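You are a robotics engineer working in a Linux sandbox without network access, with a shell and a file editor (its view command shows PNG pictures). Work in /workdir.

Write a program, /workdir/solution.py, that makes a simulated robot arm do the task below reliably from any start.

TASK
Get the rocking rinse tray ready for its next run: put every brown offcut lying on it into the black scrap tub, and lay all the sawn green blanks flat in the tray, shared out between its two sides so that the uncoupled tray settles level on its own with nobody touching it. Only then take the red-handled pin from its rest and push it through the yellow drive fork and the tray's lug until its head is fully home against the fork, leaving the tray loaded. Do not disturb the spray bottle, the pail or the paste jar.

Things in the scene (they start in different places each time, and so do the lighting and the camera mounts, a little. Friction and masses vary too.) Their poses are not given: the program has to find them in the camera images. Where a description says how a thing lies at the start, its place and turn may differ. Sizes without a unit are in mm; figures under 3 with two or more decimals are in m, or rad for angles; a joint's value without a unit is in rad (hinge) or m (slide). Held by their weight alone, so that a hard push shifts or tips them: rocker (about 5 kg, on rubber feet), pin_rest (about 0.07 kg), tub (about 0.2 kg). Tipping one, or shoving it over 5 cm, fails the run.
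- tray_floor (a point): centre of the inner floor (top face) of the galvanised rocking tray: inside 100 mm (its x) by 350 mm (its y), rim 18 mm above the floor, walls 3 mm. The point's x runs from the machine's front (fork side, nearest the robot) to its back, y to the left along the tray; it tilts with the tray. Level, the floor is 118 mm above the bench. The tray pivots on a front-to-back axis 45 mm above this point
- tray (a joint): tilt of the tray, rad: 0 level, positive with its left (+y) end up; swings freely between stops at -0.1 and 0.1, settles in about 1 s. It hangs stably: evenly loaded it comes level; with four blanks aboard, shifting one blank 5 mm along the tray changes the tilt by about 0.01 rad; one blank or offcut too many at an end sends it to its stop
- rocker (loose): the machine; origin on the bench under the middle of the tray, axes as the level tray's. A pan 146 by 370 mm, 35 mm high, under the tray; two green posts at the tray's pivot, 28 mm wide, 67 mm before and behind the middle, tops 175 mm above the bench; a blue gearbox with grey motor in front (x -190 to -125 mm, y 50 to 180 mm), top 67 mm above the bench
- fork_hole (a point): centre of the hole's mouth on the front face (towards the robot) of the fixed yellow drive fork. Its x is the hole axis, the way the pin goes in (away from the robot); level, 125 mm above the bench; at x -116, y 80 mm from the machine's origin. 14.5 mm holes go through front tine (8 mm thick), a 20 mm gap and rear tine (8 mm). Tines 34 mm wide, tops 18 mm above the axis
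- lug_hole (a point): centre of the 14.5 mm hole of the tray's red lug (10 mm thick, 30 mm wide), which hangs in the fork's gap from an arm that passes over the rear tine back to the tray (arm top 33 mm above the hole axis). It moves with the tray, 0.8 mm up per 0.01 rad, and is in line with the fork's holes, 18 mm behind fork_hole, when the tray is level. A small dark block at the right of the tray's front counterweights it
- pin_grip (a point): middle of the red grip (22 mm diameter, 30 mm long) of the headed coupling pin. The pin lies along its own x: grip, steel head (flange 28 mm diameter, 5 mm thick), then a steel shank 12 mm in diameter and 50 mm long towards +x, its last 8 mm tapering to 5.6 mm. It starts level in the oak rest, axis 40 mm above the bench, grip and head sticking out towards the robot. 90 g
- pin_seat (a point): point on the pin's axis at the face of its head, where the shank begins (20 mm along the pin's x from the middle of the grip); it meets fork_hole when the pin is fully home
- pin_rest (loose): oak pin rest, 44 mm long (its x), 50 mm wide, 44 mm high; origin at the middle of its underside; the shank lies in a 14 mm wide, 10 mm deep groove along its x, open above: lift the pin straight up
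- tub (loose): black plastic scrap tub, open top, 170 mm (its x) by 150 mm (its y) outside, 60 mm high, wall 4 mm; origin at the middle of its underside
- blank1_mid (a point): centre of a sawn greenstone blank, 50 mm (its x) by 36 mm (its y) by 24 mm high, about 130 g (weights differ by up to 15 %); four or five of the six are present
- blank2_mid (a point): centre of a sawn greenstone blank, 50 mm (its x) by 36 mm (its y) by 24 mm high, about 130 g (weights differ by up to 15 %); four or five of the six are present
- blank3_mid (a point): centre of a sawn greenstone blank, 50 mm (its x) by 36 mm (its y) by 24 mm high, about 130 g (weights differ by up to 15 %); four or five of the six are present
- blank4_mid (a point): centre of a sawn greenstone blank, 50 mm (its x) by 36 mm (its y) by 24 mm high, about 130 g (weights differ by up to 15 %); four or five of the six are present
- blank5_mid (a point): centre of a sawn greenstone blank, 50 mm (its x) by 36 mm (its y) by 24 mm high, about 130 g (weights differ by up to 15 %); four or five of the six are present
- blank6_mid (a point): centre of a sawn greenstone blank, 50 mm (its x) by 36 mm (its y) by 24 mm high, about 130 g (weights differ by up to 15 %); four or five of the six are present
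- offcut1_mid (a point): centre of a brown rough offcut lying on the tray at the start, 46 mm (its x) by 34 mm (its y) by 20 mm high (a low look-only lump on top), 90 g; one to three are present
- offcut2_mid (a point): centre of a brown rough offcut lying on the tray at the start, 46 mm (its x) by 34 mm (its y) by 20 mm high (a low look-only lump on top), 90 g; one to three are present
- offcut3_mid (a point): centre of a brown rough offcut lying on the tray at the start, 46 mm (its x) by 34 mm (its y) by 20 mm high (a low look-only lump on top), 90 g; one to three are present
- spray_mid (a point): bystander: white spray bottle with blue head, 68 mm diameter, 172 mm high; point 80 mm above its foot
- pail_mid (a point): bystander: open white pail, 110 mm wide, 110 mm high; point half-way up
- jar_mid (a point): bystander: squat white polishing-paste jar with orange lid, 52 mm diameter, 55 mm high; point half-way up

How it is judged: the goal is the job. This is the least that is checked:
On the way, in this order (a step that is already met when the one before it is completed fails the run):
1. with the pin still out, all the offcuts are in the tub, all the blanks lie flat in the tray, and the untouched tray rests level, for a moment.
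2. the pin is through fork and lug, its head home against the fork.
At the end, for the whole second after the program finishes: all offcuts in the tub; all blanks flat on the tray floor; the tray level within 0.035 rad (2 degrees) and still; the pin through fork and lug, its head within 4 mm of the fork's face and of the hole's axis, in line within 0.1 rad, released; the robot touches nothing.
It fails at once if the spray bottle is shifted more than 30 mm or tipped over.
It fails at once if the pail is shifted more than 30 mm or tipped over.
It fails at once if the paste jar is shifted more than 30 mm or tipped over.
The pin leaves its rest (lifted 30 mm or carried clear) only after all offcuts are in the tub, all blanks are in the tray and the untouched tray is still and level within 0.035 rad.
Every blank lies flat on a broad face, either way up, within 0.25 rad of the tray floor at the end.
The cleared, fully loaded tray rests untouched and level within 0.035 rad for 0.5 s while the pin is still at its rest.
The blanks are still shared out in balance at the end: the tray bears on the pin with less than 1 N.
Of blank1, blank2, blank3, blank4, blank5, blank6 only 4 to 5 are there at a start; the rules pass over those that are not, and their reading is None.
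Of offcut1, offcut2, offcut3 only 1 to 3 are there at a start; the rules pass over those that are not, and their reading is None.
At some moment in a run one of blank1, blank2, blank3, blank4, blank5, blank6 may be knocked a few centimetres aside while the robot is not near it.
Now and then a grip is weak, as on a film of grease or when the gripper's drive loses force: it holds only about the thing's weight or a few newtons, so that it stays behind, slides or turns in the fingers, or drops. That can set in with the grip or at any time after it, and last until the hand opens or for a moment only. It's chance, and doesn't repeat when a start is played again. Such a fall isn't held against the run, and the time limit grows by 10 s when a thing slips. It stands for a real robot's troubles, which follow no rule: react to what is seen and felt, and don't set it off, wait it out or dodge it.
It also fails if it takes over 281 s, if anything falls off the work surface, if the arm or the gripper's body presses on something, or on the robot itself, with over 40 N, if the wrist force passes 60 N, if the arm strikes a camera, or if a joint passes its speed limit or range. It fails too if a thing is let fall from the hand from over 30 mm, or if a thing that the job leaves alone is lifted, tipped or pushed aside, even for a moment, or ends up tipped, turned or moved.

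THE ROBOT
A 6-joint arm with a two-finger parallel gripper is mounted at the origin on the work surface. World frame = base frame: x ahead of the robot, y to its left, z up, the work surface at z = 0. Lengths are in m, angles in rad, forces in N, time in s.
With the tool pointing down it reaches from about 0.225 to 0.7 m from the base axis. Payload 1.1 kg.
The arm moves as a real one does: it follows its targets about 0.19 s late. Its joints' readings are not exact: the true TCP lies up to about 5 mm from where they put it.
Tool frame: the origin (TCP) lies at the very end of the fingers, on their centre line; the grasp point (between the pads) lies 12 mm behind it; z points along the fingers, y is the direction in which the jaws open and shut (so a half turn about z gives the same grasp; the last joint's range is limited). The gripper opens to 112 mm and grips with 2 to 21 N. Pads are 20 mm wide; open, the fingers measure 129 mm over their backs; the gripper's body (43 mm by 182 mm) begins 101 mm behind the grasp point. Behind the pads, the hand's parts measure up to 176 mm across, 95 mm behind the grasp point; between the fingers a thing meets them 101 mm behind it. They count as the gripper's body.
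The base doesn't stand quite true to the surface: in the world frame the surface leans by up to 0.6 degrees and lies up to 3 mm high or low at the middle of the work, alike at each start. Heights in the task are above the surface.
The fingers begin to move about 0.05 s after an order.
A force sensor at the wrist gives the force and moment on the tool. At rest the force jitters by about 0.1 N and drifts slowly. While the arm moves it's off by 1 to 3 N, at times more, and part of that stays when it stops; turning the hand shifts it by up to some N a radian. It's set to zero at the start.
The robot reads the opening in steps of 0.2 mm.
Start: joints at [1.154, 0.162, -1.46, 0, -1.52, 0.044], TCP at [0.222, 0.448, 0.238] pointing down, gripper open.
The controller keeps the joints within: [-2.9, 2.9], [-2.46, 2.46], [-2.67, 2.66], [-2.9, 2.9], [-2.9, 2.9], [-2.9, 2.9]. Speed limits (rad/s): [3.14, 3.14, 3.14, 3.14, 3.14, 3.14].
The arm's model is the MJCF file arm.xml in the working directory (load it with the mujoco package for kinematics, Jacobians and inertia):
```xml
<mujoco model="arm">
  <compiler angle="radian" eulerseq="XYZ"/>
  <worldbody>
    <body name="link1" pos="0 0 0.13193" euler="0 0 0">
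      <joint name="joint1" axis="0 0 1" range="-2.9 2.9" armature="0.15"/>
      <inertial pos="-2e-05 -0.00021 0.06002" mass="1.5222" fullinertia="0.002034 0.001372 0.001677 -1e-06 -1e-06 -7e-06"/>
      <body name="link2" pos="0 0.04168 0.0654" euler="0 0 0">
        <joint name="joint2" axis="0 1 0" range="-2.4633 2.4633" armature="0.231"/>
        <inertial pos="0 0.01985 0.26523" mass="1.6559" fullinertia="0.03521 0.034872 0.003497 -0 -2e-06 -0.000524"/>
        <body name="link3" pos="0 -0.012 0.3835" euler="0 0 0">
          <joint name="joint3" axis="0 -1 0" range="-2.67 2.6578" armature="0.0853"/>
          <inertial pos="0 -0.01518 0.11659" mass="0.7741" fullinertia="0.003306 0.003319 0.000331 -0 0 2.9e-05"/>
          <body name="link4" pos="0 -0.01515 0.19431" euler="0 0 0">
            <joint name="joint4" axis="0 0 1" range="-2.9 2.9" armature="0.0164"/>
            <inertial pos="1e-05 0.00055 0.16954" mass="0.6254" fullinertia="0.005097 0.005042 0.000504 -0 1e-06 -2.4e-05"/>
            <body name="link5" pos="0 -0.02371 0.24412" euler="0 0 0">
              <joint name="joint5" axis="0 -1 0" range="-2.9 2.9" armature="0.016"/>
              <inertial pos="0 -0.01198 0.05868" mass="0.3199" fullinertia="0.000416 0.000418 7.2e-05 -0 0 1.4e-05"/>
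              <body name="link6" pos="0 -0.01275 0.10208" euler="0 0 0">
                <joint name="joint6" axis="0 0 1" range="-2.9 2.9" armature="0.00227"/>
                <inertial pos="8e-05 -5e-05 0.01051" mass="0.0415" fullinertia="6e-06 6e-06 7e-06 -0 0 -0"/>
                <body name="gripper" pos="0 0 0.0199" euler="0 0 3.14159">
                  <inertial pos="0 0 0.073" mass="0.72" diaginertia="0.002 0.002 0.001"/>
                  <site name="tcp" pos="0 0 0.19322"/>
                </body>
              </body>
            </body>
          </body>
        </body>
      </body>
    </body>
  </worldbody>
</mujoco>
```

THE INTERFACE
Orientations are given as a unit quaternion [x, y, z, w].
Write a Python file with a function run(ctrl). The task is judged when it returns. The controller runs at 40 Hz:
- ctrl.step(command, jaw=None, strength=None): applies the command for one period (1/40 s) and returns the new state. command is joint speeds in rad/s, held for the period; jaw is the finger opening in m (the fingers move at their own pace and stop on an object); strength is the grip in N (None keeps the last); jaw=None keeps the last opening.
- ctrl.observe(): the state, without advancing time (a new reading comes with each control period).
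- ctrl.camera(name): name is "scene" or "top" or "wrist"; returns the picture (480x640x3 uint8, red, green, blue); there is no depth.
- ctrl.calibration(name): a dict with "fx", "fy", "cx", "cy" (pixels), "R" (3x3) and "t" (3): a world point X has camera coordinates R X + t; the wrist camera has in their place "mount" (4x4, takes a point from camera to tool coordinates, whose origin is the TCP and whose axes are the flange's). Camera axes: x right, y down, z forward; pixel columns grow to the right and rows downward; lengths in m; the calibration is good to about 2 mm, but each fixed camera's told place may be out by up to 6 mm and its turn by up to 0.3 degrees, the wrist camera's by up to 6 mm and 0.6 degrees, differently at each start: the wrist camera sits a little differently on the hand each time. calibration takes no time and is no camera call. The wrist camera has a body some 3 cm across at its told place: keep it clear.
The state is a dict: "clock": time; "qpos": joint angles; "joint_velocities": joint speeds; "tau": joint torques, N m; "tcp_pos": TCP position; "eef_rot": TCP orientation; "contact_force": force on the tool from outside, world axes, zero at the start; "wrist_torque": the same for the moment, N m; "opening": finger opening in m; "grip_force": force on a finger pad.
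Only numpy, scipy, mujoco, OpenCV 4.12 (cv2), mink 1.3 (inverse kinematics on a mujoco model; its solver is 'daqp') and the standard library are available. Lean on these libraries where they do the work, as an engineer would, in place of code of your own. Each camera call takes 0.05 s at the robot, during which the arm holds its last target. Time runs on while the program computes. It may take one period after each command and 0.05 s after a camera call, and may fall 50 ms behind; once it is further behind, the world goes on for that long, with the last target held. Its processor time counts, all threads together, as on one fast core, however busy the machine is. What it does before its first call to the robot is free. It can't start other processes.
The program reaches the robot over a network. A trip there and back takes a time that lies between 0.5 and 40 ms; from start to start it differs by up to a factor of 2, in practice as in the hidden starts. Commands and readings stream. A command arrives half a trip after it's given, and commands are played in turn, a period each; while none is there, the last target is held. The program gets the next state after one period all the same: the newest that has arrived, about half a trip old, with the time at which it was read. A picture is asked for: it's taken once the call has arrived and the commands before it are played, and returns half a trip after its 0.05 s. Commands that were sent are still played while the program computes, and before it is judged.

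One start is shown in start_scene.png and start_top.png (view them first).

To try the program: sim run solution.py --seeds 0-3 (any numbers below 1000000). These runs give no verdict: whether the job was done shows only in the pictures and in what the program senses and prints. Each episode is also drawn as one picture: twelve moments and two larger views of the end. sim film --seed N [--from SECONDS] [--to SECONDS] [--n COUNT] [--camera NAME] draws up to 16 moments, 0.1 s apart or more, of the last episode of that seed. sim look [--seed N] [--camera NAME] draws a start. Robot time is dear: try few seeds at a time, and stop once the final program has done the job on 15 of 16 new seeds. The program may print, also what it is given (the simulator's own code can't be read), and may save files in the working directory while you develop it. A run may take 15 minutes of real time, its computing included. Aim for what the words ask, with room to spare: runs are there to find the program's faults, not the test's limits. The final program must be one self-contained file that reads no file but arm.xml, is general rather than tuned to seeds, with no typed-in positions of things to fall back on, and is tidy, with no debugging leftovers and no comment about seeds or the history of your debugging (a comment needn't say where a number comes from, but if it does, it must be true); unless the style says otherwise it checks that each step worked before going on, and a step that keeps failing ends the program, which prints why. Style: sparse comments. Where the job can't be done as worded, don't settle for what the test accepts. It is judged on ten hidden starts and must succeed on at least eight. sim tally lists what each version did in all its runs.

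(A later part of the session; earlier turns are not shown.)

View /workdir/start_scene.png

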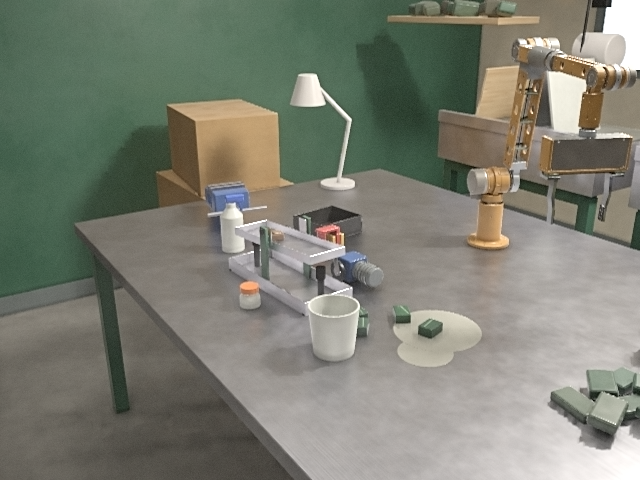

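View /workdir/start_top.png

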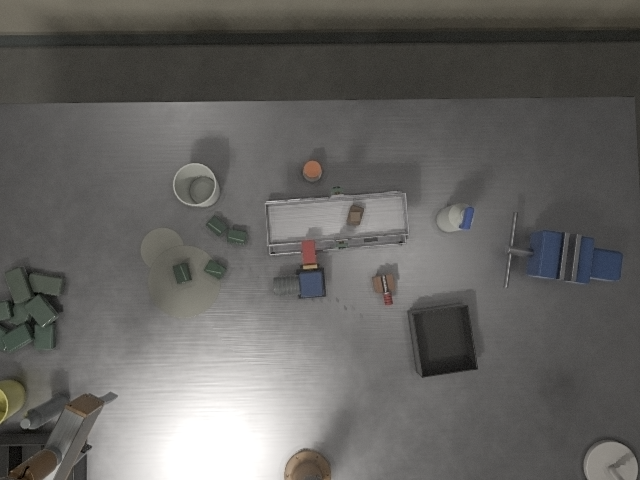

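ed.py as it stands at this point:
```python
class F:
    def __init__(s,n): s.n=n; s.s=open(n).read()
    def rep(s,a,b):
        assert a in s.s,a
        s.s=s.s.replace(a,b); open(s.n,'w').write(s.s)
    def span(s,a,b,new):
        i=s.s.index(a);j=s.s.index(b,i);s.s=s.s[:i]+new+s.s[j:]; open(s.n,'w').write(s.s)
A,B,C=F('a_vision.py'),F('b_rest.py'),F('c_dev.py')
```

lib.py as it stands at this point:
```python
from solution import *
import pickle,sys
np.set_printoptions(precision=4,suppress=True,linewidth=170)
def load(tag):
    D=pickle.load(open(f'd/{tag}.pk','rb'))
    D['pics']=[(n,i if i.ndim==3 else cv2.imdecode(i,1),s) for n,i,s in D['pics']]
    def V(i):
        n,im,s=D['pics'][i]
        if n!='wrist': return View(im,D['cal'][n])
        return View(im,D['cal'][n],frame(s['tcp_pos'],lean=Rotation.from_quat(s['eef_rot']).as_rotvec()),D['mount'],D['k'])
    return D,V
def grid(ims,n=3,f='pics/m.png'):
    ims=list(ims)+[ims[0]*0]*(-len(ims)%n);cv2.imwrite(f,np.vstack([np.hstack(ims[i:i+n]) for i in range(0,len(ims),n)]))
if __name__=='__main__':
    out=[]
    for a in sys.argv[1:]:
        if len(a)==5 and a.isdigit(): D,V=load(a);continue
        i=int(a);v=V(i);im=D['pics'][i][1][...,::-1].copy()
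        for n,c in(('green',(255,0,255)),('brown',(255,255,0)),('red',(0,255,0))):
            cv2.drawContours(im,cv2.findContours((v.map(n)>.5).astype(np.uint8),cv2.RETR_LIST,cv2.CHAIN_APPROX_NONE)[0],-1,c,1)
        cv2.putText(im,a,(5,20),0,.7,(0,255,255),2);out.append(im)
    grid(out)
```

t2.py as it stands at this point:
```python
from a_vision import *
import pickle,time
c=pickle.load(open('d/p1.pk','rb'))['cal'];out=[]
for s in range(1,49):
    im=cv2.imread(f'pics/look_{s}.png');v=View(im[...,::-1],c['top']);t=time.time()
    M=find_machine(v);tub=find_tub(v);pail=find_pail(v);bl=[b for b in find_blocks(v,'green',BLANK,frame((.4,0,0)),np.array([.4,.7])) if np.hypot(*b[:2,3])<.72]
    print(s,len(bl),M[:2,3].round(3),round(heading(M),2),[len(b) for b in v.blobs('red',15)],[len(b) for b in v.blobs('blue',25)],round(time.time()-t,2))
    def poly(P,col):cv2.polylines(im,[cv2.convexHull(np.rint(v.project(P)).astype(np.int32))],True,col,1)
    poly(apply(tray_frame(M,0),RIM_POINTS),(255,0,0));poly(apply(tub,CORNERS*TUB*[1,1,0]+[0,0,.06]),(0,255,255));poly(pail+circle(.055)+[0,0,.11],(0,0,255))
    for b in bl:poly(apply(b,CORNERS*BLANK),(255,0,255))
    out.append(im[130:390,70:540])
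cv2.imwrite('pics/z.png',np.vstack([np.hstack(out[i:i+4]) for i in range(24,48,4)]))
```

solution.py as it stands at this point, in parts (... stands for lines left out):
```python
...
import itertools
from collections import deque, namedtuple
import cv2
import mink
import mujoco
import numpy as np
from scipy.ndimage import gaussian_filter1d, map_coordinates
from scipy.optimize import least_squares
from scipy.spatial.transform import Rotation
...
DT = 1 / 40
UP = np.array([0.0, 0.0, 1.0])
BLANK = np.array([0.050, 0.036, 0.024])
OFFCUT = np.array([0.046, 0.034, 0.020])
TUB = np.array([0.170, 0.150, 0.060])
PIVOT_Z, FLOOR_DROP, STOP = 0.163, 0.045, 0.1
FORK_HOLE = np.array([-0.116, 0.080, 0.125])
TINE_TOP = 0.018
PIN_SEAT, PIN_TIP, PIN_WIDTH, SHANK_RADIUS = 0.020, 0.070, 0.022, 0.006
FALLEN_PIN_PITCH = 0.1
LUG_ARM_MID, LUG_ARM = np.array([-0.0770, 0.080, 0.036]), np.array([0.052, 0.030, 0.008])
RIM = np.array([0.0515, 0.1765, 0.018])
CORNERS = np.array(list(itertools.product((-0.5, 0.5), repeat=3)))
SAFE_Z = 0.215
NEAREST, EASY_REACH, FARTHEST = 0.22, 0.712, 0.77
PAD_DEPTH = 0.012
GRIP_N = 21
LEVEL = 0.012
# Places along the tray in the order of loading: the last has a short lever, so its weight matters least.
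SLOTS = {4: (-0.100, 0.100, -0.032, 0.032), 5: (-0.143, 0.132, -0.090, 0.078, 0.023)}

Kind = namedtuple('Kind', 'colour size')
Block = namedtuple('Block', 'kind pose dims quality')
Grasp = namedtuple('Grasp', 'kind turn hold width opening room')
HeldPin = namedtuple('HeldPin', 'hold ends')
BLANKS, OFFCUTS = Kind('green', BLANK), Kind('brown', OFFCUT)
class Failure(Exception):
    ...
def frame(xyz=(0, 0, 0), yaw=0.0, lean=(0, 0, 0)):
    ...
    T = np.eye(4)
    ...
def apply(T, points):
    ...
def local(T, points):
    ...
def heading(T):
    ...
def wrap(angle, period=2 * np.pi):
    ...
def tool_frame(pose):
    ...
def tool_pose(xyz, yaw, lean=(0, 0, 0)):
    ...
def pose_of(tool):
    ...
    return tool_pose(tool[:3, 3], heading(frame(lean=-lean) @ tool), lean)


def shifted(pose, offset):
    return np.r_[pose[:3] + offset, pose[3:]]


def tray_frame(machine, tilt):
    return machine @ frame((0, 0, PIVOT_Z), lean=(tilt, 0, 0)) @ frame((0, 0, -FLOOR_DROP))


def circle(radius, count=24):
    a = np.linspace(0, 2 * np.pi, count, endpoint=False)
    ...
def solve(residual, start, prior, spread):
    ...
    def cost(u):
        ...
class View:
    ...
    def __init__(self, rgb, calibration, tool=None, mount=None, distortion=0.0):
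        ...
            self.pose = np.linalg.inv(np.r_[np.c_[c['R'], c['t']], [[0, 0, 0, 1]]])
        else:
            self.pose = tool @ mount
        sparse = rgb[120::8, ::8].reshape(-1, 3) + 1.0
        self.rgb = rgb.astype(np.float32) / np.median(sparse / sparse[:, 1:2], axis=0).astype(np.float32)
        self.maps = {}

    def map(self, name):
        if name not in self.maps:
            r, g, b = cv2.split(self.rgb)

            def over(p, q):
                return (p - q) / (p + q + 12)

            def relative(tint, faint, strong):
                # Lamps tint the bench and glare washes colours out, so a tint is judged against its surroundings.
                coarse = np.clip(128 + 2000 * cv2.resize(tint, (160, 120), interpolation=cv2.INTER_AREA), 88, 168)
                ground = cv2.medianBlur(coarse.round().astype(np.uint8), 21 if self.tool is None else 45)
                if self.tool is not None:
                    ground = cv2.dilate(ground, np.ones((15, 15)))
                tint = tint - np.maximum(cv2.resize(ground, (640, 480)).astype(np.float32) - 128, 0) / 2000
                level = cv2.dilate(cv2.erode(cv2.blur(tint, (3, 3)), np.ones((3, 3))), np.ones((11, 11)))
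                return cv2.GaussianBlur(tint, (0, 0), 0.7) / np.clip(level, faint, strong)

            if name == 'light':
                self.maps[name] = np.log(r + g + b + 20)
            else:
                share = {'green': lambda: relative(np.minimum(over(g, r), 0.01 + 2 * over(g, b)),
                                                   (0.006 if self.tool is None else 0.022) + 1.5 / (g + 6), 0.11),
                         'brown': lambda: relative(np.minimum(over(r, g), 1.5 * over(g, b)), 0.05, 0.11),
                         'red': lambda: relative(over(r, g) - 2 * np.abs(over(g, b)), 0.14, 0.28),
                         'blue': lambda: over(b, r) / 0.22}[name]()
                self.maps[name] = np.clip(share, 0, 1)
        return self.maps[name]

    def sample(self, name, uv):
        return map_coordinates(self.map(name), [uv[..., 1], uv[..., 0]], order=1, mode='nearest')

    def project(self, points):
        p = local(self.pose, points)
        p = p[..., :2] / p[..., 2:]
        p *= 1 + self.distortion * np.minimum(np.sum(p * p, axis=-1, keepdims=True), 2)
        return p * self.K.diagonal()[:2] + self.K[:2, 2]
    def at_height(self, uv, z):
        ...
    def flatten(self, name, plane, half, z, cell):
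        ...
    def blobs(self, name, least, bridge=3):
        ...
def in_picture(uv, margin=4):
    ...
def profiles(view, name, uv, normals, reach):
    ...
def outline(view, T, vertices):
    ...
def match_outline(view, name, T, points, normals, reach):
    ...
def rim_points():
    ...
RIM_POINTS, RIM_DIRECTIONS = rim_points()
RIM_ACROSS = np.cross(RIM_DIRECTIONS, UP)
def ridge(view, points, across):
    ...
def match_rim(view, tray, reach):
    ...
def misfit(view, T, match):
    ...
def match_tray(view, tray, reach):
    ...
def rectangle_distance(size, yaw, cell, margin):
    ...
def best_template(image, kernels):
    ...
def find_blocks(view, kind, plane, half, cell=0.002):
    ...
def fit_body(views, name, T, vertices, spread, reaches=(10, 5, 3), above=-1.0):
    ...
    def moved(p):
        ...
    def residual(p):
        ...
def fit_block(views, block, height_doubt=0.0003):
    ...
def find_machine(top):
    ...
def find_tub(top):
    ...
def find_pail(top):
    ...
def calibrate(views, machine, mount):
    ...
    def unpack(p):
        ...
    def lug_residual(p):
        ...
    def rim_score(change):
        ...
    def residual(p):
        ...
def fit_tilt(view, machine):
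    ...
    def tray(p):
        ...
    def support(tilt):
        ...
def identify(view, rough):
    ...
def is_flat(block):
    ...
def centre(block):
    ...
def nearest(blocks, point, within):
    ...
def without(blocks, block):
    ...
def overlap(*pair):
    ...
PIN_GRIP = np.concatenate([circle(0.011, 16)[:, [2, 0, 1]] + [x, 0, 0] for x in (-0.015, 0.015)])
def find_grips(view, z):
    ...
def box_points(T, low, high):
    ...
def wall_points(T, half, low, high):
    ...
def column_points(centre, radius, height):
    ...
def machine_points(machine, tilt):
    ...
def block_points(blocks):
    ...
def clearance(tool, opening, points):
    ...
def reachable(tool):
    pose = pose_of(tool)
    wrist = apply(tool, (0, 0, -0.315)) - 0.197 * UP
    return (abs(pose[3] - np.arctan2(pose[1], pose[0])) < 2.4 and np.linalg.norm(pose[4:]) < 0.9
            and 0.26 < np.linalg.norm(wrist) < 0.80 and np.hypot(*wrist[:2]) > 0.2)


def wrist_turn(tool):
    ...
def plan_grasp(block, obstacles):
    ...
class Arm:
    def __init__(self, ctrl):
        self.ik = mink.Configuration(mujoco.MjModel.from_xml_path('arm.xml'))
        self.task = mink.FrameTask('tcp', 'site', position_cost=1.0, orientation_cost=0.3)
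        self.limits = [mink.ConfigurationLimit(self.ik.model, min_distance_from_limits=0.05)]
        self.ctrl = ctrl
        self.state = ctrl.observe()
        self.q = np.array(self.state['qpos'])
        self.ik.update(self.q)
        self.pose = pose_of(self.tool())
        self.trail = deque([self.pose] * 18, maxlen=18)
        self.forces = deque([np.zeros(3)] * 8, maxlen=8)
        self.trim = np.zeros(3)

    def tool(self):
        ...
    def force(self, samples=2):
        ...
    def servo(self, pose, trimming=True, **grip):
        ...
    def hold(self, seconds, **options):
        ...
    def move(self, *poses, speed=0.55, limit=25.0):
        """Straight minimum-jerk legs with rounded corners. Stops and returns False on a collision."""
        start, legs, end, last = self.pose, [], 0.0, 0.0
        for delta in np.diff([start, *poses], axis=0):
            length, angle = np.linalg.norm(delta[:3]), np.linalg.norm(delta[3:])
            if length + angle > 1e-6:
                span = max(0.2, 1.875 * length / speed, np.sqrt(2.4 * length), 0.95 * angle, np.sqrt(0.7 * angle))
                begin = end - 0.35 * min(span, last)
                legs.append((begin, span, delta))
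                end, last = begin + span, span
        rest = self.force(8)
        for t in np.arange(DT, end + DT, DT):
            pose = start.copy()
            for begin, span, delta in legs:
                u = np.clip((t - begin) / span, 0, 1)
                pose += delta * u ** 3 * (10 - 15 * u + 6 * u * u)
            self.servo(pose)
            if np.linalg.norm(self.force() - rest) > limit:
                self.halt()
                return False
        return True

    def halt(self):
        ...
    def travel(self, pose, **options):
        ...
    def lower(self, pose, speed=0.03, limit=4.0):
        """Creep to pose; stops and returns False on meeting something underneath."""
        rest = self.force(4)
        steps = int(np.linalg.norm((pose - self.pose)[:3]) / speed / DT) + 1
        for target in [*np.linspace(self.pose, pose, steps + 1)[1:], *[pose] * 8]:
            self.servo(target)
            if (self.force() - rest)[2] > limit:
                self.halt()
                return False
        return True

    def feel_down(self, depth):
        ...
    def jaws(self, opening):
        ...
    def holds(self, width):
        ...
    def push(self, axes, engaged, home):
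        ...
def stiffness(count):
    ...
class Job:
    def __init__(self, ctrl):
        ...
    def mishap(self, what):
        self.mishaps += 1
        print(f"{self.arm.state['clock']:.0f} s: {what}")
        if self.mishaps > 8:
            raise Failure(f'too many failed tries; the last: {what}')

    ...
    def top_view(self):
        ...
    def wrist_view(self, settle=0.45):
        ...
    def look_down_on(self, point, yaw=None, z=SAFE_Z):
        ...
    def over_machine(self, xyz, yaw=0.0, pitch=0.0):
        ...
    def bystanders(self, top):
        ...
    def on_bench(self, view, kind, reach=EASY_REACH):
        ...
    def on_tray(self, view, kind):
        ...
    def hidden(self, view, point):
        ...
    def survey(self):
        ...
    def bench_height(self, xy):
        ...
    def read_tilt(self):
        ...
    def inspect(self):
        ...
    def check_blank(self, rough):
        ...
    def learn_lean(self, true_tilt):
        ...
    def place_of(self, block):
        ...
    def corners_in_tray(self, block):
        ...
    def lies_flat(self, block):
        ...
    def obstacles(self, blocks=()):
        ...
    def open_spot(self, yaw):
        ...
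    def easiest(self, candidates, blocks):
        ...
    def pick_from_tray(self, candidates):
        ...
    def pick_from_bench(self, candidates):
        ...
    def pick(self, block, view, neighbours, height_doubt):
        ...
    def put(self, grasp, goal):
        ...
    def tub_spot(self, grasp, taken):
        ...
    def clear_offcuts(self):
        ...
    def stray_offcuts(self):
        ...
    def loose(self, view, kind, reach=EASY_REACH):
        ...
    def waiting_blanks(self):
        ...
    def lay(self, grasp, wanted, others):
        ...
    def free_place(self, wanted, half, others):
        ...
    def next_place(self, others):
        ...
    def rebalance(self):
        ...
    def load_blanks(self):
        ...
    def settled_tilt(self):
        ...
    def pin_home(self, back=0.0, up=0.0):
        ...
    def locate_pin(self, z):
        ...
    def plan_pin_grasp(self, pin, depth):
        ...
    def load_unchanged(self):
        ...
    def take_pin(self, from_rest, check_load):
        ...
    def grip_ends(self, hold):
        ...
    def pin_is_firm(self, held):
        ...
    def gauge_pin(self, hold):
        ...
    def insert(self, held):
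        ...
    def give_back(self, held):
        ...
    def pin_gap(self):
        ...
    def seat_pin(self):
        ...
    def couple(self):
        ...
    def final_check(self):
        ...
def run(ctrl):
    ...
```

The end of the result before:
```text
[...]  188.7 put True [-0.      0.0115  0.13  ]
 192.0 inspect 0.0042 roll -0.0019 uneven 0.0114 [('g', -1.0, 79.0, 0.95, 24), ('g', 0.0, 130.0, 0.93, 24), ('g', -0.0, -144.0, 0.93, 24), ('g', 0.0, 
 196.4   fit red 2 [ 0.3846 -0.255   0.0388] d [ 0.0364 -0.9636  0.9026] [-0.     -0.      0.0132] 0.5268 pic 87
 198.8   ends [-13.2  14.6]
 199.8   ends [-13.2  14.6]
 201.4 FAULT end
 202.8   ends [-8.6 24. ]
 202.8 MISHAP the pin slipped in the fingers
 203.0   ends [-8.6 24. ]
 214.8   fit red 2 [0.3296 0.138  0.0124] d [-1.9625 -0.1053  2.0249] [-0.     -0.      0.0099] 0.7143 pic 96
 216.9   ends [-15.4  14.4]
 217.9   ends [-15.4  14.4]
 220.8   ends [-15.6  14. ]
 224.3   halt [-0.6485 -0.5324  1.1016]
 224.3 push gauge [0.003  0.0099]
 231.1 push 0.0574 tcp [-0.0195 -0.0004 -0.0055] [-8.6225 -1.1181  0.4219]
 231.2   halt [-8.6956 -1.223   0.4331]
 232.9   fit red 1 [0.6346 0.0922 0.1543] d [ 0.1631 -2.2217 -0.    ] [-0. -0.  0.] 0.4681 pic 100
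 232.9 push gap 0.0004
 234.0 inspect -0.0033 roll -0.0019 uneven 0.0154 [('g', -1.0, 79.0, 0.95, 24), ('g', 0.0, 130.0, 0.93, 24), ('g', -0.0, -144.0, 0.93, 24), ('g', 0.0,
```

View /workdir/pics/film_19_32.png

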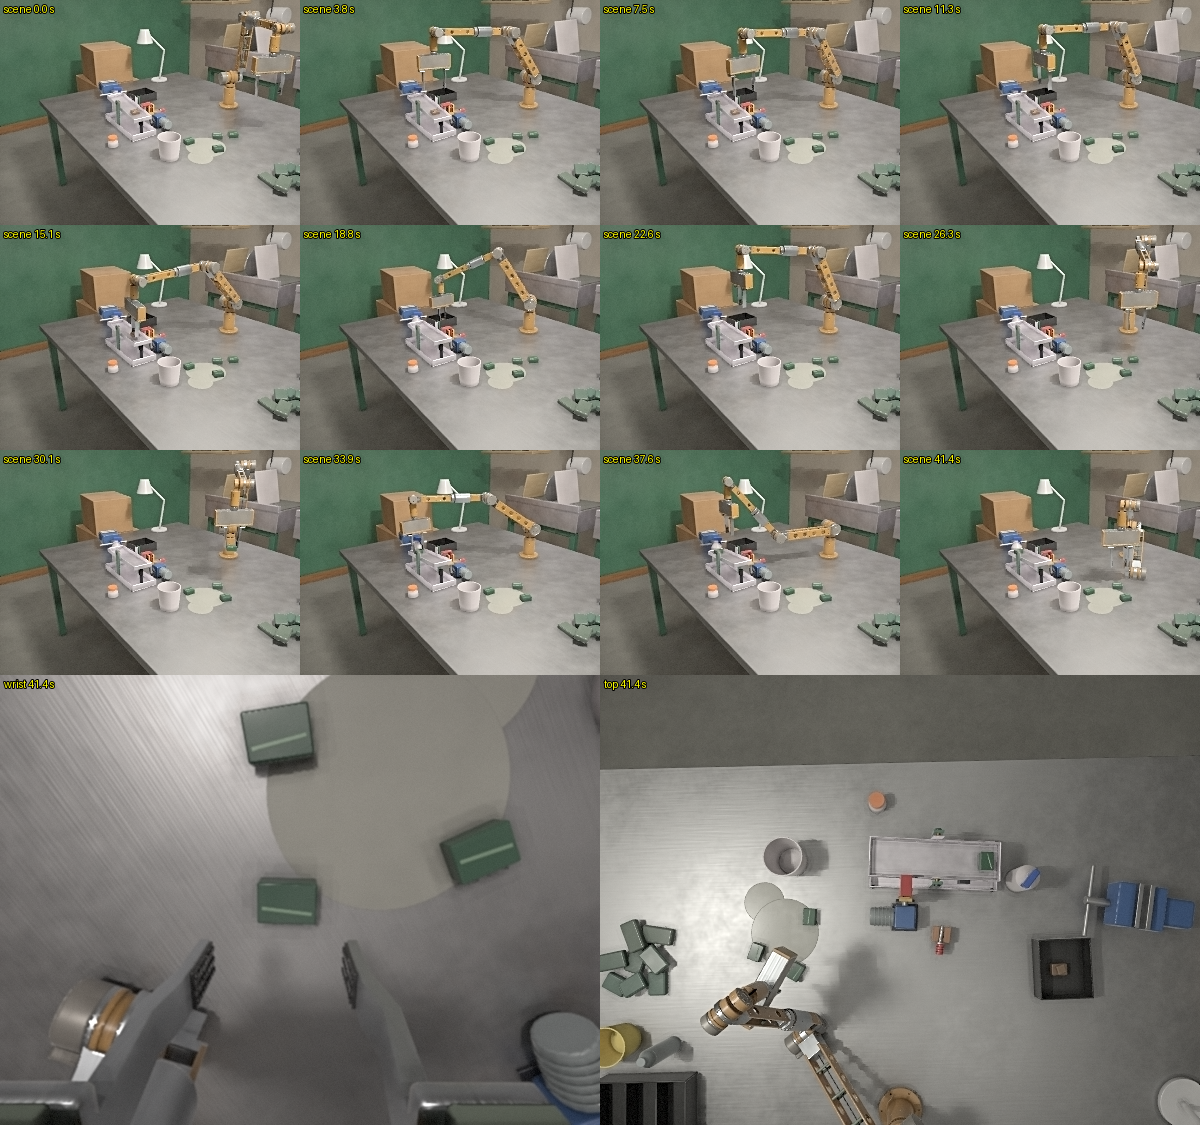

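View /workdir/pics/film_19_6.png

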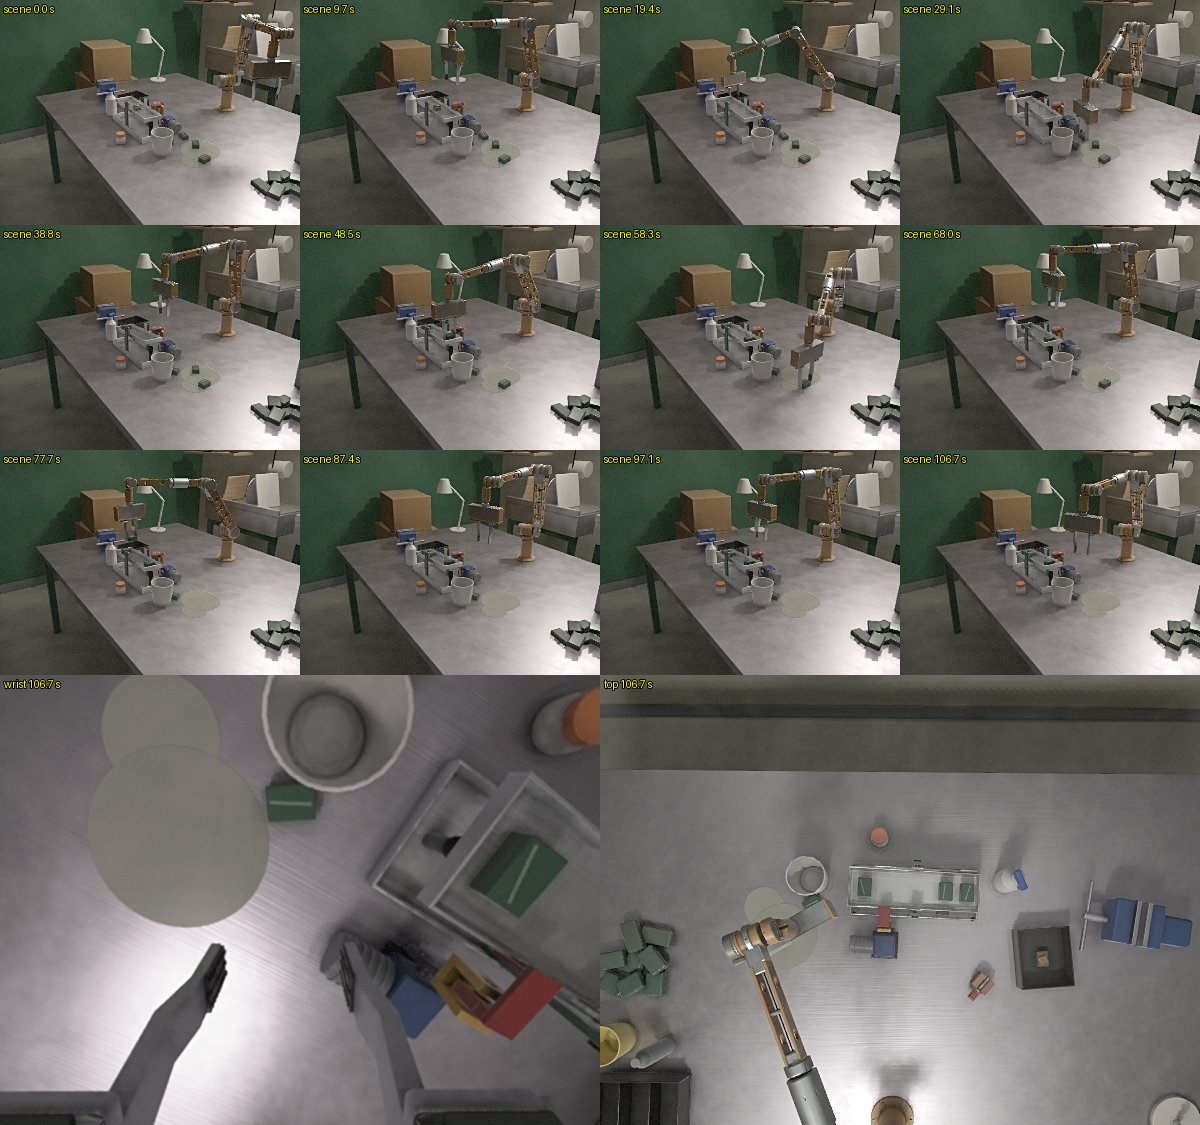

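```bash
cd /workdir; python3 - <<'E'
from ed import *
A.span("    def map(self, name):","    def sample(",'''    def map(self, name):
        if name not in self.maps:
            self.maps[name] = self.make_map(name)
        return self.maps[name]

    def make_map(self, name):
        r, g, b = cv2.split(self.rgb)
        if name == 'light':
            return np.log(r + g + b + 20)
        if name == 'blue':
            return (b - r) / (b + r + 12) / 0.22
        gr, gb = (g - r) / (g + r + 12), (g - b) / (g + b + 12)
        if name == 'red':
            return self.relative(-gr - 2 * np.abs(gb), 0.14, 0.28)
        if name == 'brown':
            return self.relative(np.minimum(-gr, 1.5 * gb), 0.05, 0.11)
        faint = (0.007 if self.tool is None else 0.022) + 1.5 / (g + 6)
        return self.relative(np.minimum(np.minimum(gr, 2.3 * gr - gb), 0.01 + 2 * gb), faint, 0.11)

    def relative(self, tint, faint, strong):
        """Lamps tint the bench and glare washes colours out, so a tint is judged against its surroundings."""
        coarse = np.clip(2000 * cv2.resize(tint, (160, 120), interpolation=cv2.INTER_AREA), 0, 40).astype(np.uint8)
        if self.tool is None:
            ground = cv2.medianBlur(coarse, 21)
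        else:
            ground = cv2.dilate(cv2.medianBlur(coarse, 45), np.ones((15, 15)))
        tint = tint - cv2.resize(ground, (640, 480)).astype(np.float32) / 2000
        level = cv2.dilate(cv2.erode(cv2.blur(tint, (3, 3)), np.ones((3, 3))), np.ones((11, 11)))
        return np.clip(cv2.GaussianBlur(tint, (0, 0), 0.7) / np.clip(level, faint, strong), 0, 1)

''')
A.rep("def tray_frame(",'''def wrist_from_shoulder(tool):
    return apply(tool, -WRIST_TO_TCP * UP) - SHOULDER_Z * UP


def eased(pose):
    """The pose, with the fingers leaning outwards if the arm would otherwise be at full stretch."""
    pose = np.array(pose)
    outwards = np.cross(pose[:3], UP) / np.hypot(*pose[:2])
    for _ in range(60):
        if np.linalg.norm(wrist_from_shoulder(tool_frame(pose))) < STRETCH:
            break
        pose[4:] += 0.01 * outwards
    return pose


def tray_frame(''')
A.rep("SAFE_Z = 0.215\n","SAFE_Z = 0.215\nSHOULDER_Z, WRIST_TO_TCP, STRETCH = 0.197, 0.315, 0.795\n")
B.rep("wrist = apply(tool, (0, 0, -0.315)) - 0.197 * UP","wrist = wrist_from_shoulder(tool)")
B.rep("< 0.80 and","< STRETCH + 0.02 and")
B.rep("np.diff([start, *poses], axis=0)","np.diff([start, *map(eased, poses)], axis=0)")
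B.rep("        rest = self.force(4)\n","        pose, rest = eased(pose), self.force(4)\n")
B.rep("        self.ik = mink.Configuration(mujoco.MjModel.from_xml_path('arm.xml'))\n","        model = mujoco.MjModel.from_xml_path('arm.xml')\n        model.joint('joint3').range[1] = -0.25  # Keeps the elbow up.\n        self.ik = mink.Configuration(model)\n")
B.rep("ConfigurationLimit(self.ik.model,","ConfigurationLimit(model,")
B.rep("self.mishaps > 8","self.mishaps > 10")
E
sh mk; cat > t5.py <<'E'
from lib import *
import glob,types
def job(M,q=None):
    j=Job.__new__(Job);j.machine=M;j.phantoms=[];cf=mink.Configuration(mujoco.MjModel.from_xml_path('arm.xml'));cf.update(np.array([1.154,.162,-1.46,0,-1.52,.044]) if q is None else q);j.arm=types.SimpleNamespace(ik=cf);return j
c=pickle.load(open('d/p1.pk','rb'))['cal']
for s in range(1,49):
    v=View(cv2.imread(f'pics/look_{s}.png')[...,::-1],c['top']);print(s,len([b for b in job(find_machine(v)).on_bench(v,BLANKS,.85) if centre(b)[1]<.6]),end='; ')
print()
for f in glob.glob('d/[0-9]*.pk'):
    D,V=load(f[2:7]);print(f,[len(job(D['machine'],s['qpos']).on_bench(V(i),BLANKS)) for i,(n,_,s) in enumerate(D['pics']) if n=='top'])
E
python3 t5.py; python3 lib.py 56539 10 11 12 14 15 51425 25 26 06335 35 50; grep -v '  tilt' d/35851.log | tail -32 | cut -c1-200
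```

View /workdir/pics/m.png

```text
1 5; 2 5; 3 4; 4 4; 5 5; 6 4; 7 4; 8 5; 9 5; 10 4; 11 5; 12 5; 13 5; 14 5; 15 5; 16 4; 17 5; 18 5; 19 5; 20 4; 21 4; 22 5; 23 5; 24 5; 25 5; 26 4; 27 5; 28 4; 29 5; 30 4; 31 5; 32 4; 33 5; 34 5; 35 5; 36 4; 37 4; 38 4; 39 5; 40 5; 41 5; 42 4; 43 4; 44 4; 45 5; 46 5; 47 4; 48 5; 
d/55180.pk [5, 6, 5, 4, 3, 2, 1, 0]
d/42895.pk [4, 4, 3, 1, 1, 0, 0, 0]
d/35851.pk [4, 4, 3, 2, 1, 0, 0, 0, 0, 0, 0]
d/56539.pk [5, 5, 4, 5, 3, 4, 4, 4, 4, 2, 3, 3]
d/51425.pk [5, 5, 4, 3, 1, 1, 1, 1, 0, 2, 0, 1, 0, 1, 0, 1, 0, 0, 0, 0]
d/35491.pk [4, 4, 3, 2, 1, 0, 0, 0, 0]
d/44160.pk [4, 4, 3, 1, 1, 0, 0, 0]
d/89809.pk [5, 5, 4, 3, 2, 1, 0]
d/66177.pk [7, 6, 5, 2, 3, 1, 3, 1, 2]
d/51616.pk [6, 6, 6, 5, 4, 3, 2, 1, 1]
d/06335.pk [5, 5, 3, 2, 3, 4, 3, 1, 2, 2, 2, 2, 2]
  57.4 pick (0.05, 0.068, 0.007) [0.4711 0.3974 0.0269 0.7831 0.     0.     0.    ] 0.0499
  60.6   fit green 1 [ 0.6674 -0.0315  0.1805] d [-0.6459  0.0101 -0.8417] [-0. -0. -0.] 0.8684 pic 24
  62.7 put True [0.     0.0994 0.1297]
  66.1 inspect 0.0407 roll -0.0041 uneven -0.0184 [('g', 0.0, -98.0, 0.91, 24), ('g', -1.0, 99.0, 0.91, 24)]
  69.7   fit green 2 [0.5465 0.3491 0.0074] d [ 0.1949 -0.3453 -2.4516] [-0.      0.     -0.0017] 0.8817 pic 29
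  71.7 pick (0.05, 0.068, 0.007) [ 0.5465  0.3491  0.0274 -0.2176  0.      0.      0.    ] 0.0499
  74.4   fit green 1 [ 0.6616 -0.1515  0.1795] d [-0.3705  0.2131 -0.9346] [-0. -0. -0.] 0.7368 pic 30
  76.5 put True [ 0.     -0.02    0.1281]
  79.8 inspect 0.0792 roll -0.0041 uneven -0.0164 [('g', 0.0, -98.0, 0.91, 24), ('g', -1.0, -21.0, 0.91, 24), ('g', -1.0, 99.0, 0.91, 24)]
  84.1   fit green 2 [0.468  0.5012 0.0094] d [-0.232   0.0118 -0.0962] [0.     0.     0.0034] 0.5914 pic 35
  86.2 pick (0.05, 0.068, 0.007) [0.468  0.5012 0.0294 0.5289 0.     0.     0.    ] 0.0499
  89.2   fit green 1 [ 0.6645 -0.0937  0.1773] d [-0.5062  0.1666 -4.6411] [ 0. -0. -0.] 0.4737 pic 36
  91.4 put True [0.    0.037 0.13 ]
  94.7 inspect 0.0131 roll -0.0041 uneven -0.0207 [('g', 0.0, -98.0, 0.91, 24), ('g', -1.0, -21.0, 0.91, 24), ('g', -1.0, 99.0, 0.91, 24), ('g', -1.0, 35.0, 0.89, 24)]
 105.7 inspect 0.0133 roll -0.0041 uneven -0.0207 [('g', 0.0, -98.0, 0.91, 24), ('g', -1.0, -21.0, 0.91, 24), ('g', -1.0, 99.0, 0.91, 24), ('g', -1.0, 35.0, 0.89, 24)]
 109.6   fit green 2 [ 0.6635 -0.0971  0.1293] d [0.1196 0.2004 0.1162] [-0.      0.     -0.0002] 0.914 pic 49
 111.5 pick (0.05, 0.059, 0.007) [ 0.6635 -0.0971  0.1493 -1.6104  0.0092  0.0009  0.    ] 0.0499
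 112.6   fit green 1 [ 0.6645 -0.0909  0.1805] d [-0.5409 -0.0085 -1.8162] [-0. -0. -0.] 0.5 pic 50
 114.7 put True [0.     0.0411 0.1301]
 118.0 inspect 0.0044 roll -0.0041 uneven -0.0227 [('g', 0.0, -98.0, 0.91, 24), ('g', -1.0, -21.0, 0.91, 24), ('g', -1.0, 99.0, 0.91, 24), ('g', -1.0, 41.0, 0.86, 24)]
 129.0 inspect 0.0039 roll -0.0041 uneven -0.0224 [('g', 0.0, -98.0, 0.91, 24), ('g', -1.0, -21.0, 0.91, 24), ('g', -1.0, 99.0, 0.91, 24), ('g', -1.0, 41.0, 0.86, 24)]
 133.1   fit red 2 [ 0.3849 -0.2392  0.038 ] d [ 0.3024  0.0523 -2.3263] [-0.     -0.      0.0001] 0.6875 pic 64
 135.4   ends [-13.6  13.8]
 136.4   ends [-13.6  13.8]
 138.6   ends [-13.6  13.8]
 143.0   halt [-1.1249  0.379   0.6838]
 143.0 push gauge [-0.003  -0.0017]
 150.1 push 0.0565 tcp [-0.0205 -0.0005 -0.0146] [-9.7689  0.3161  0.7613]
 150.2   halt [-9.8691  0.3753  0.7215]
 151.9   fit red 1 [ 0.5883 -0.0486  0.154 ] d [-0.0005 -0.9166 -0.    ] [-0. -0. -0.] 0.5217 pic 69
 151.9 push gap 0.0009
 153.1 inspect -0.0031 roll -0.0041 uneven -0.019 [('g', 0.0, -98.0, 0.91, 24), ('g', -1.0, -21.0, 0.91, 24), ('g', -1.0, 99.0, 0.91, 24), ('g', -1.0, 41.0, 0.86, 24)]
```

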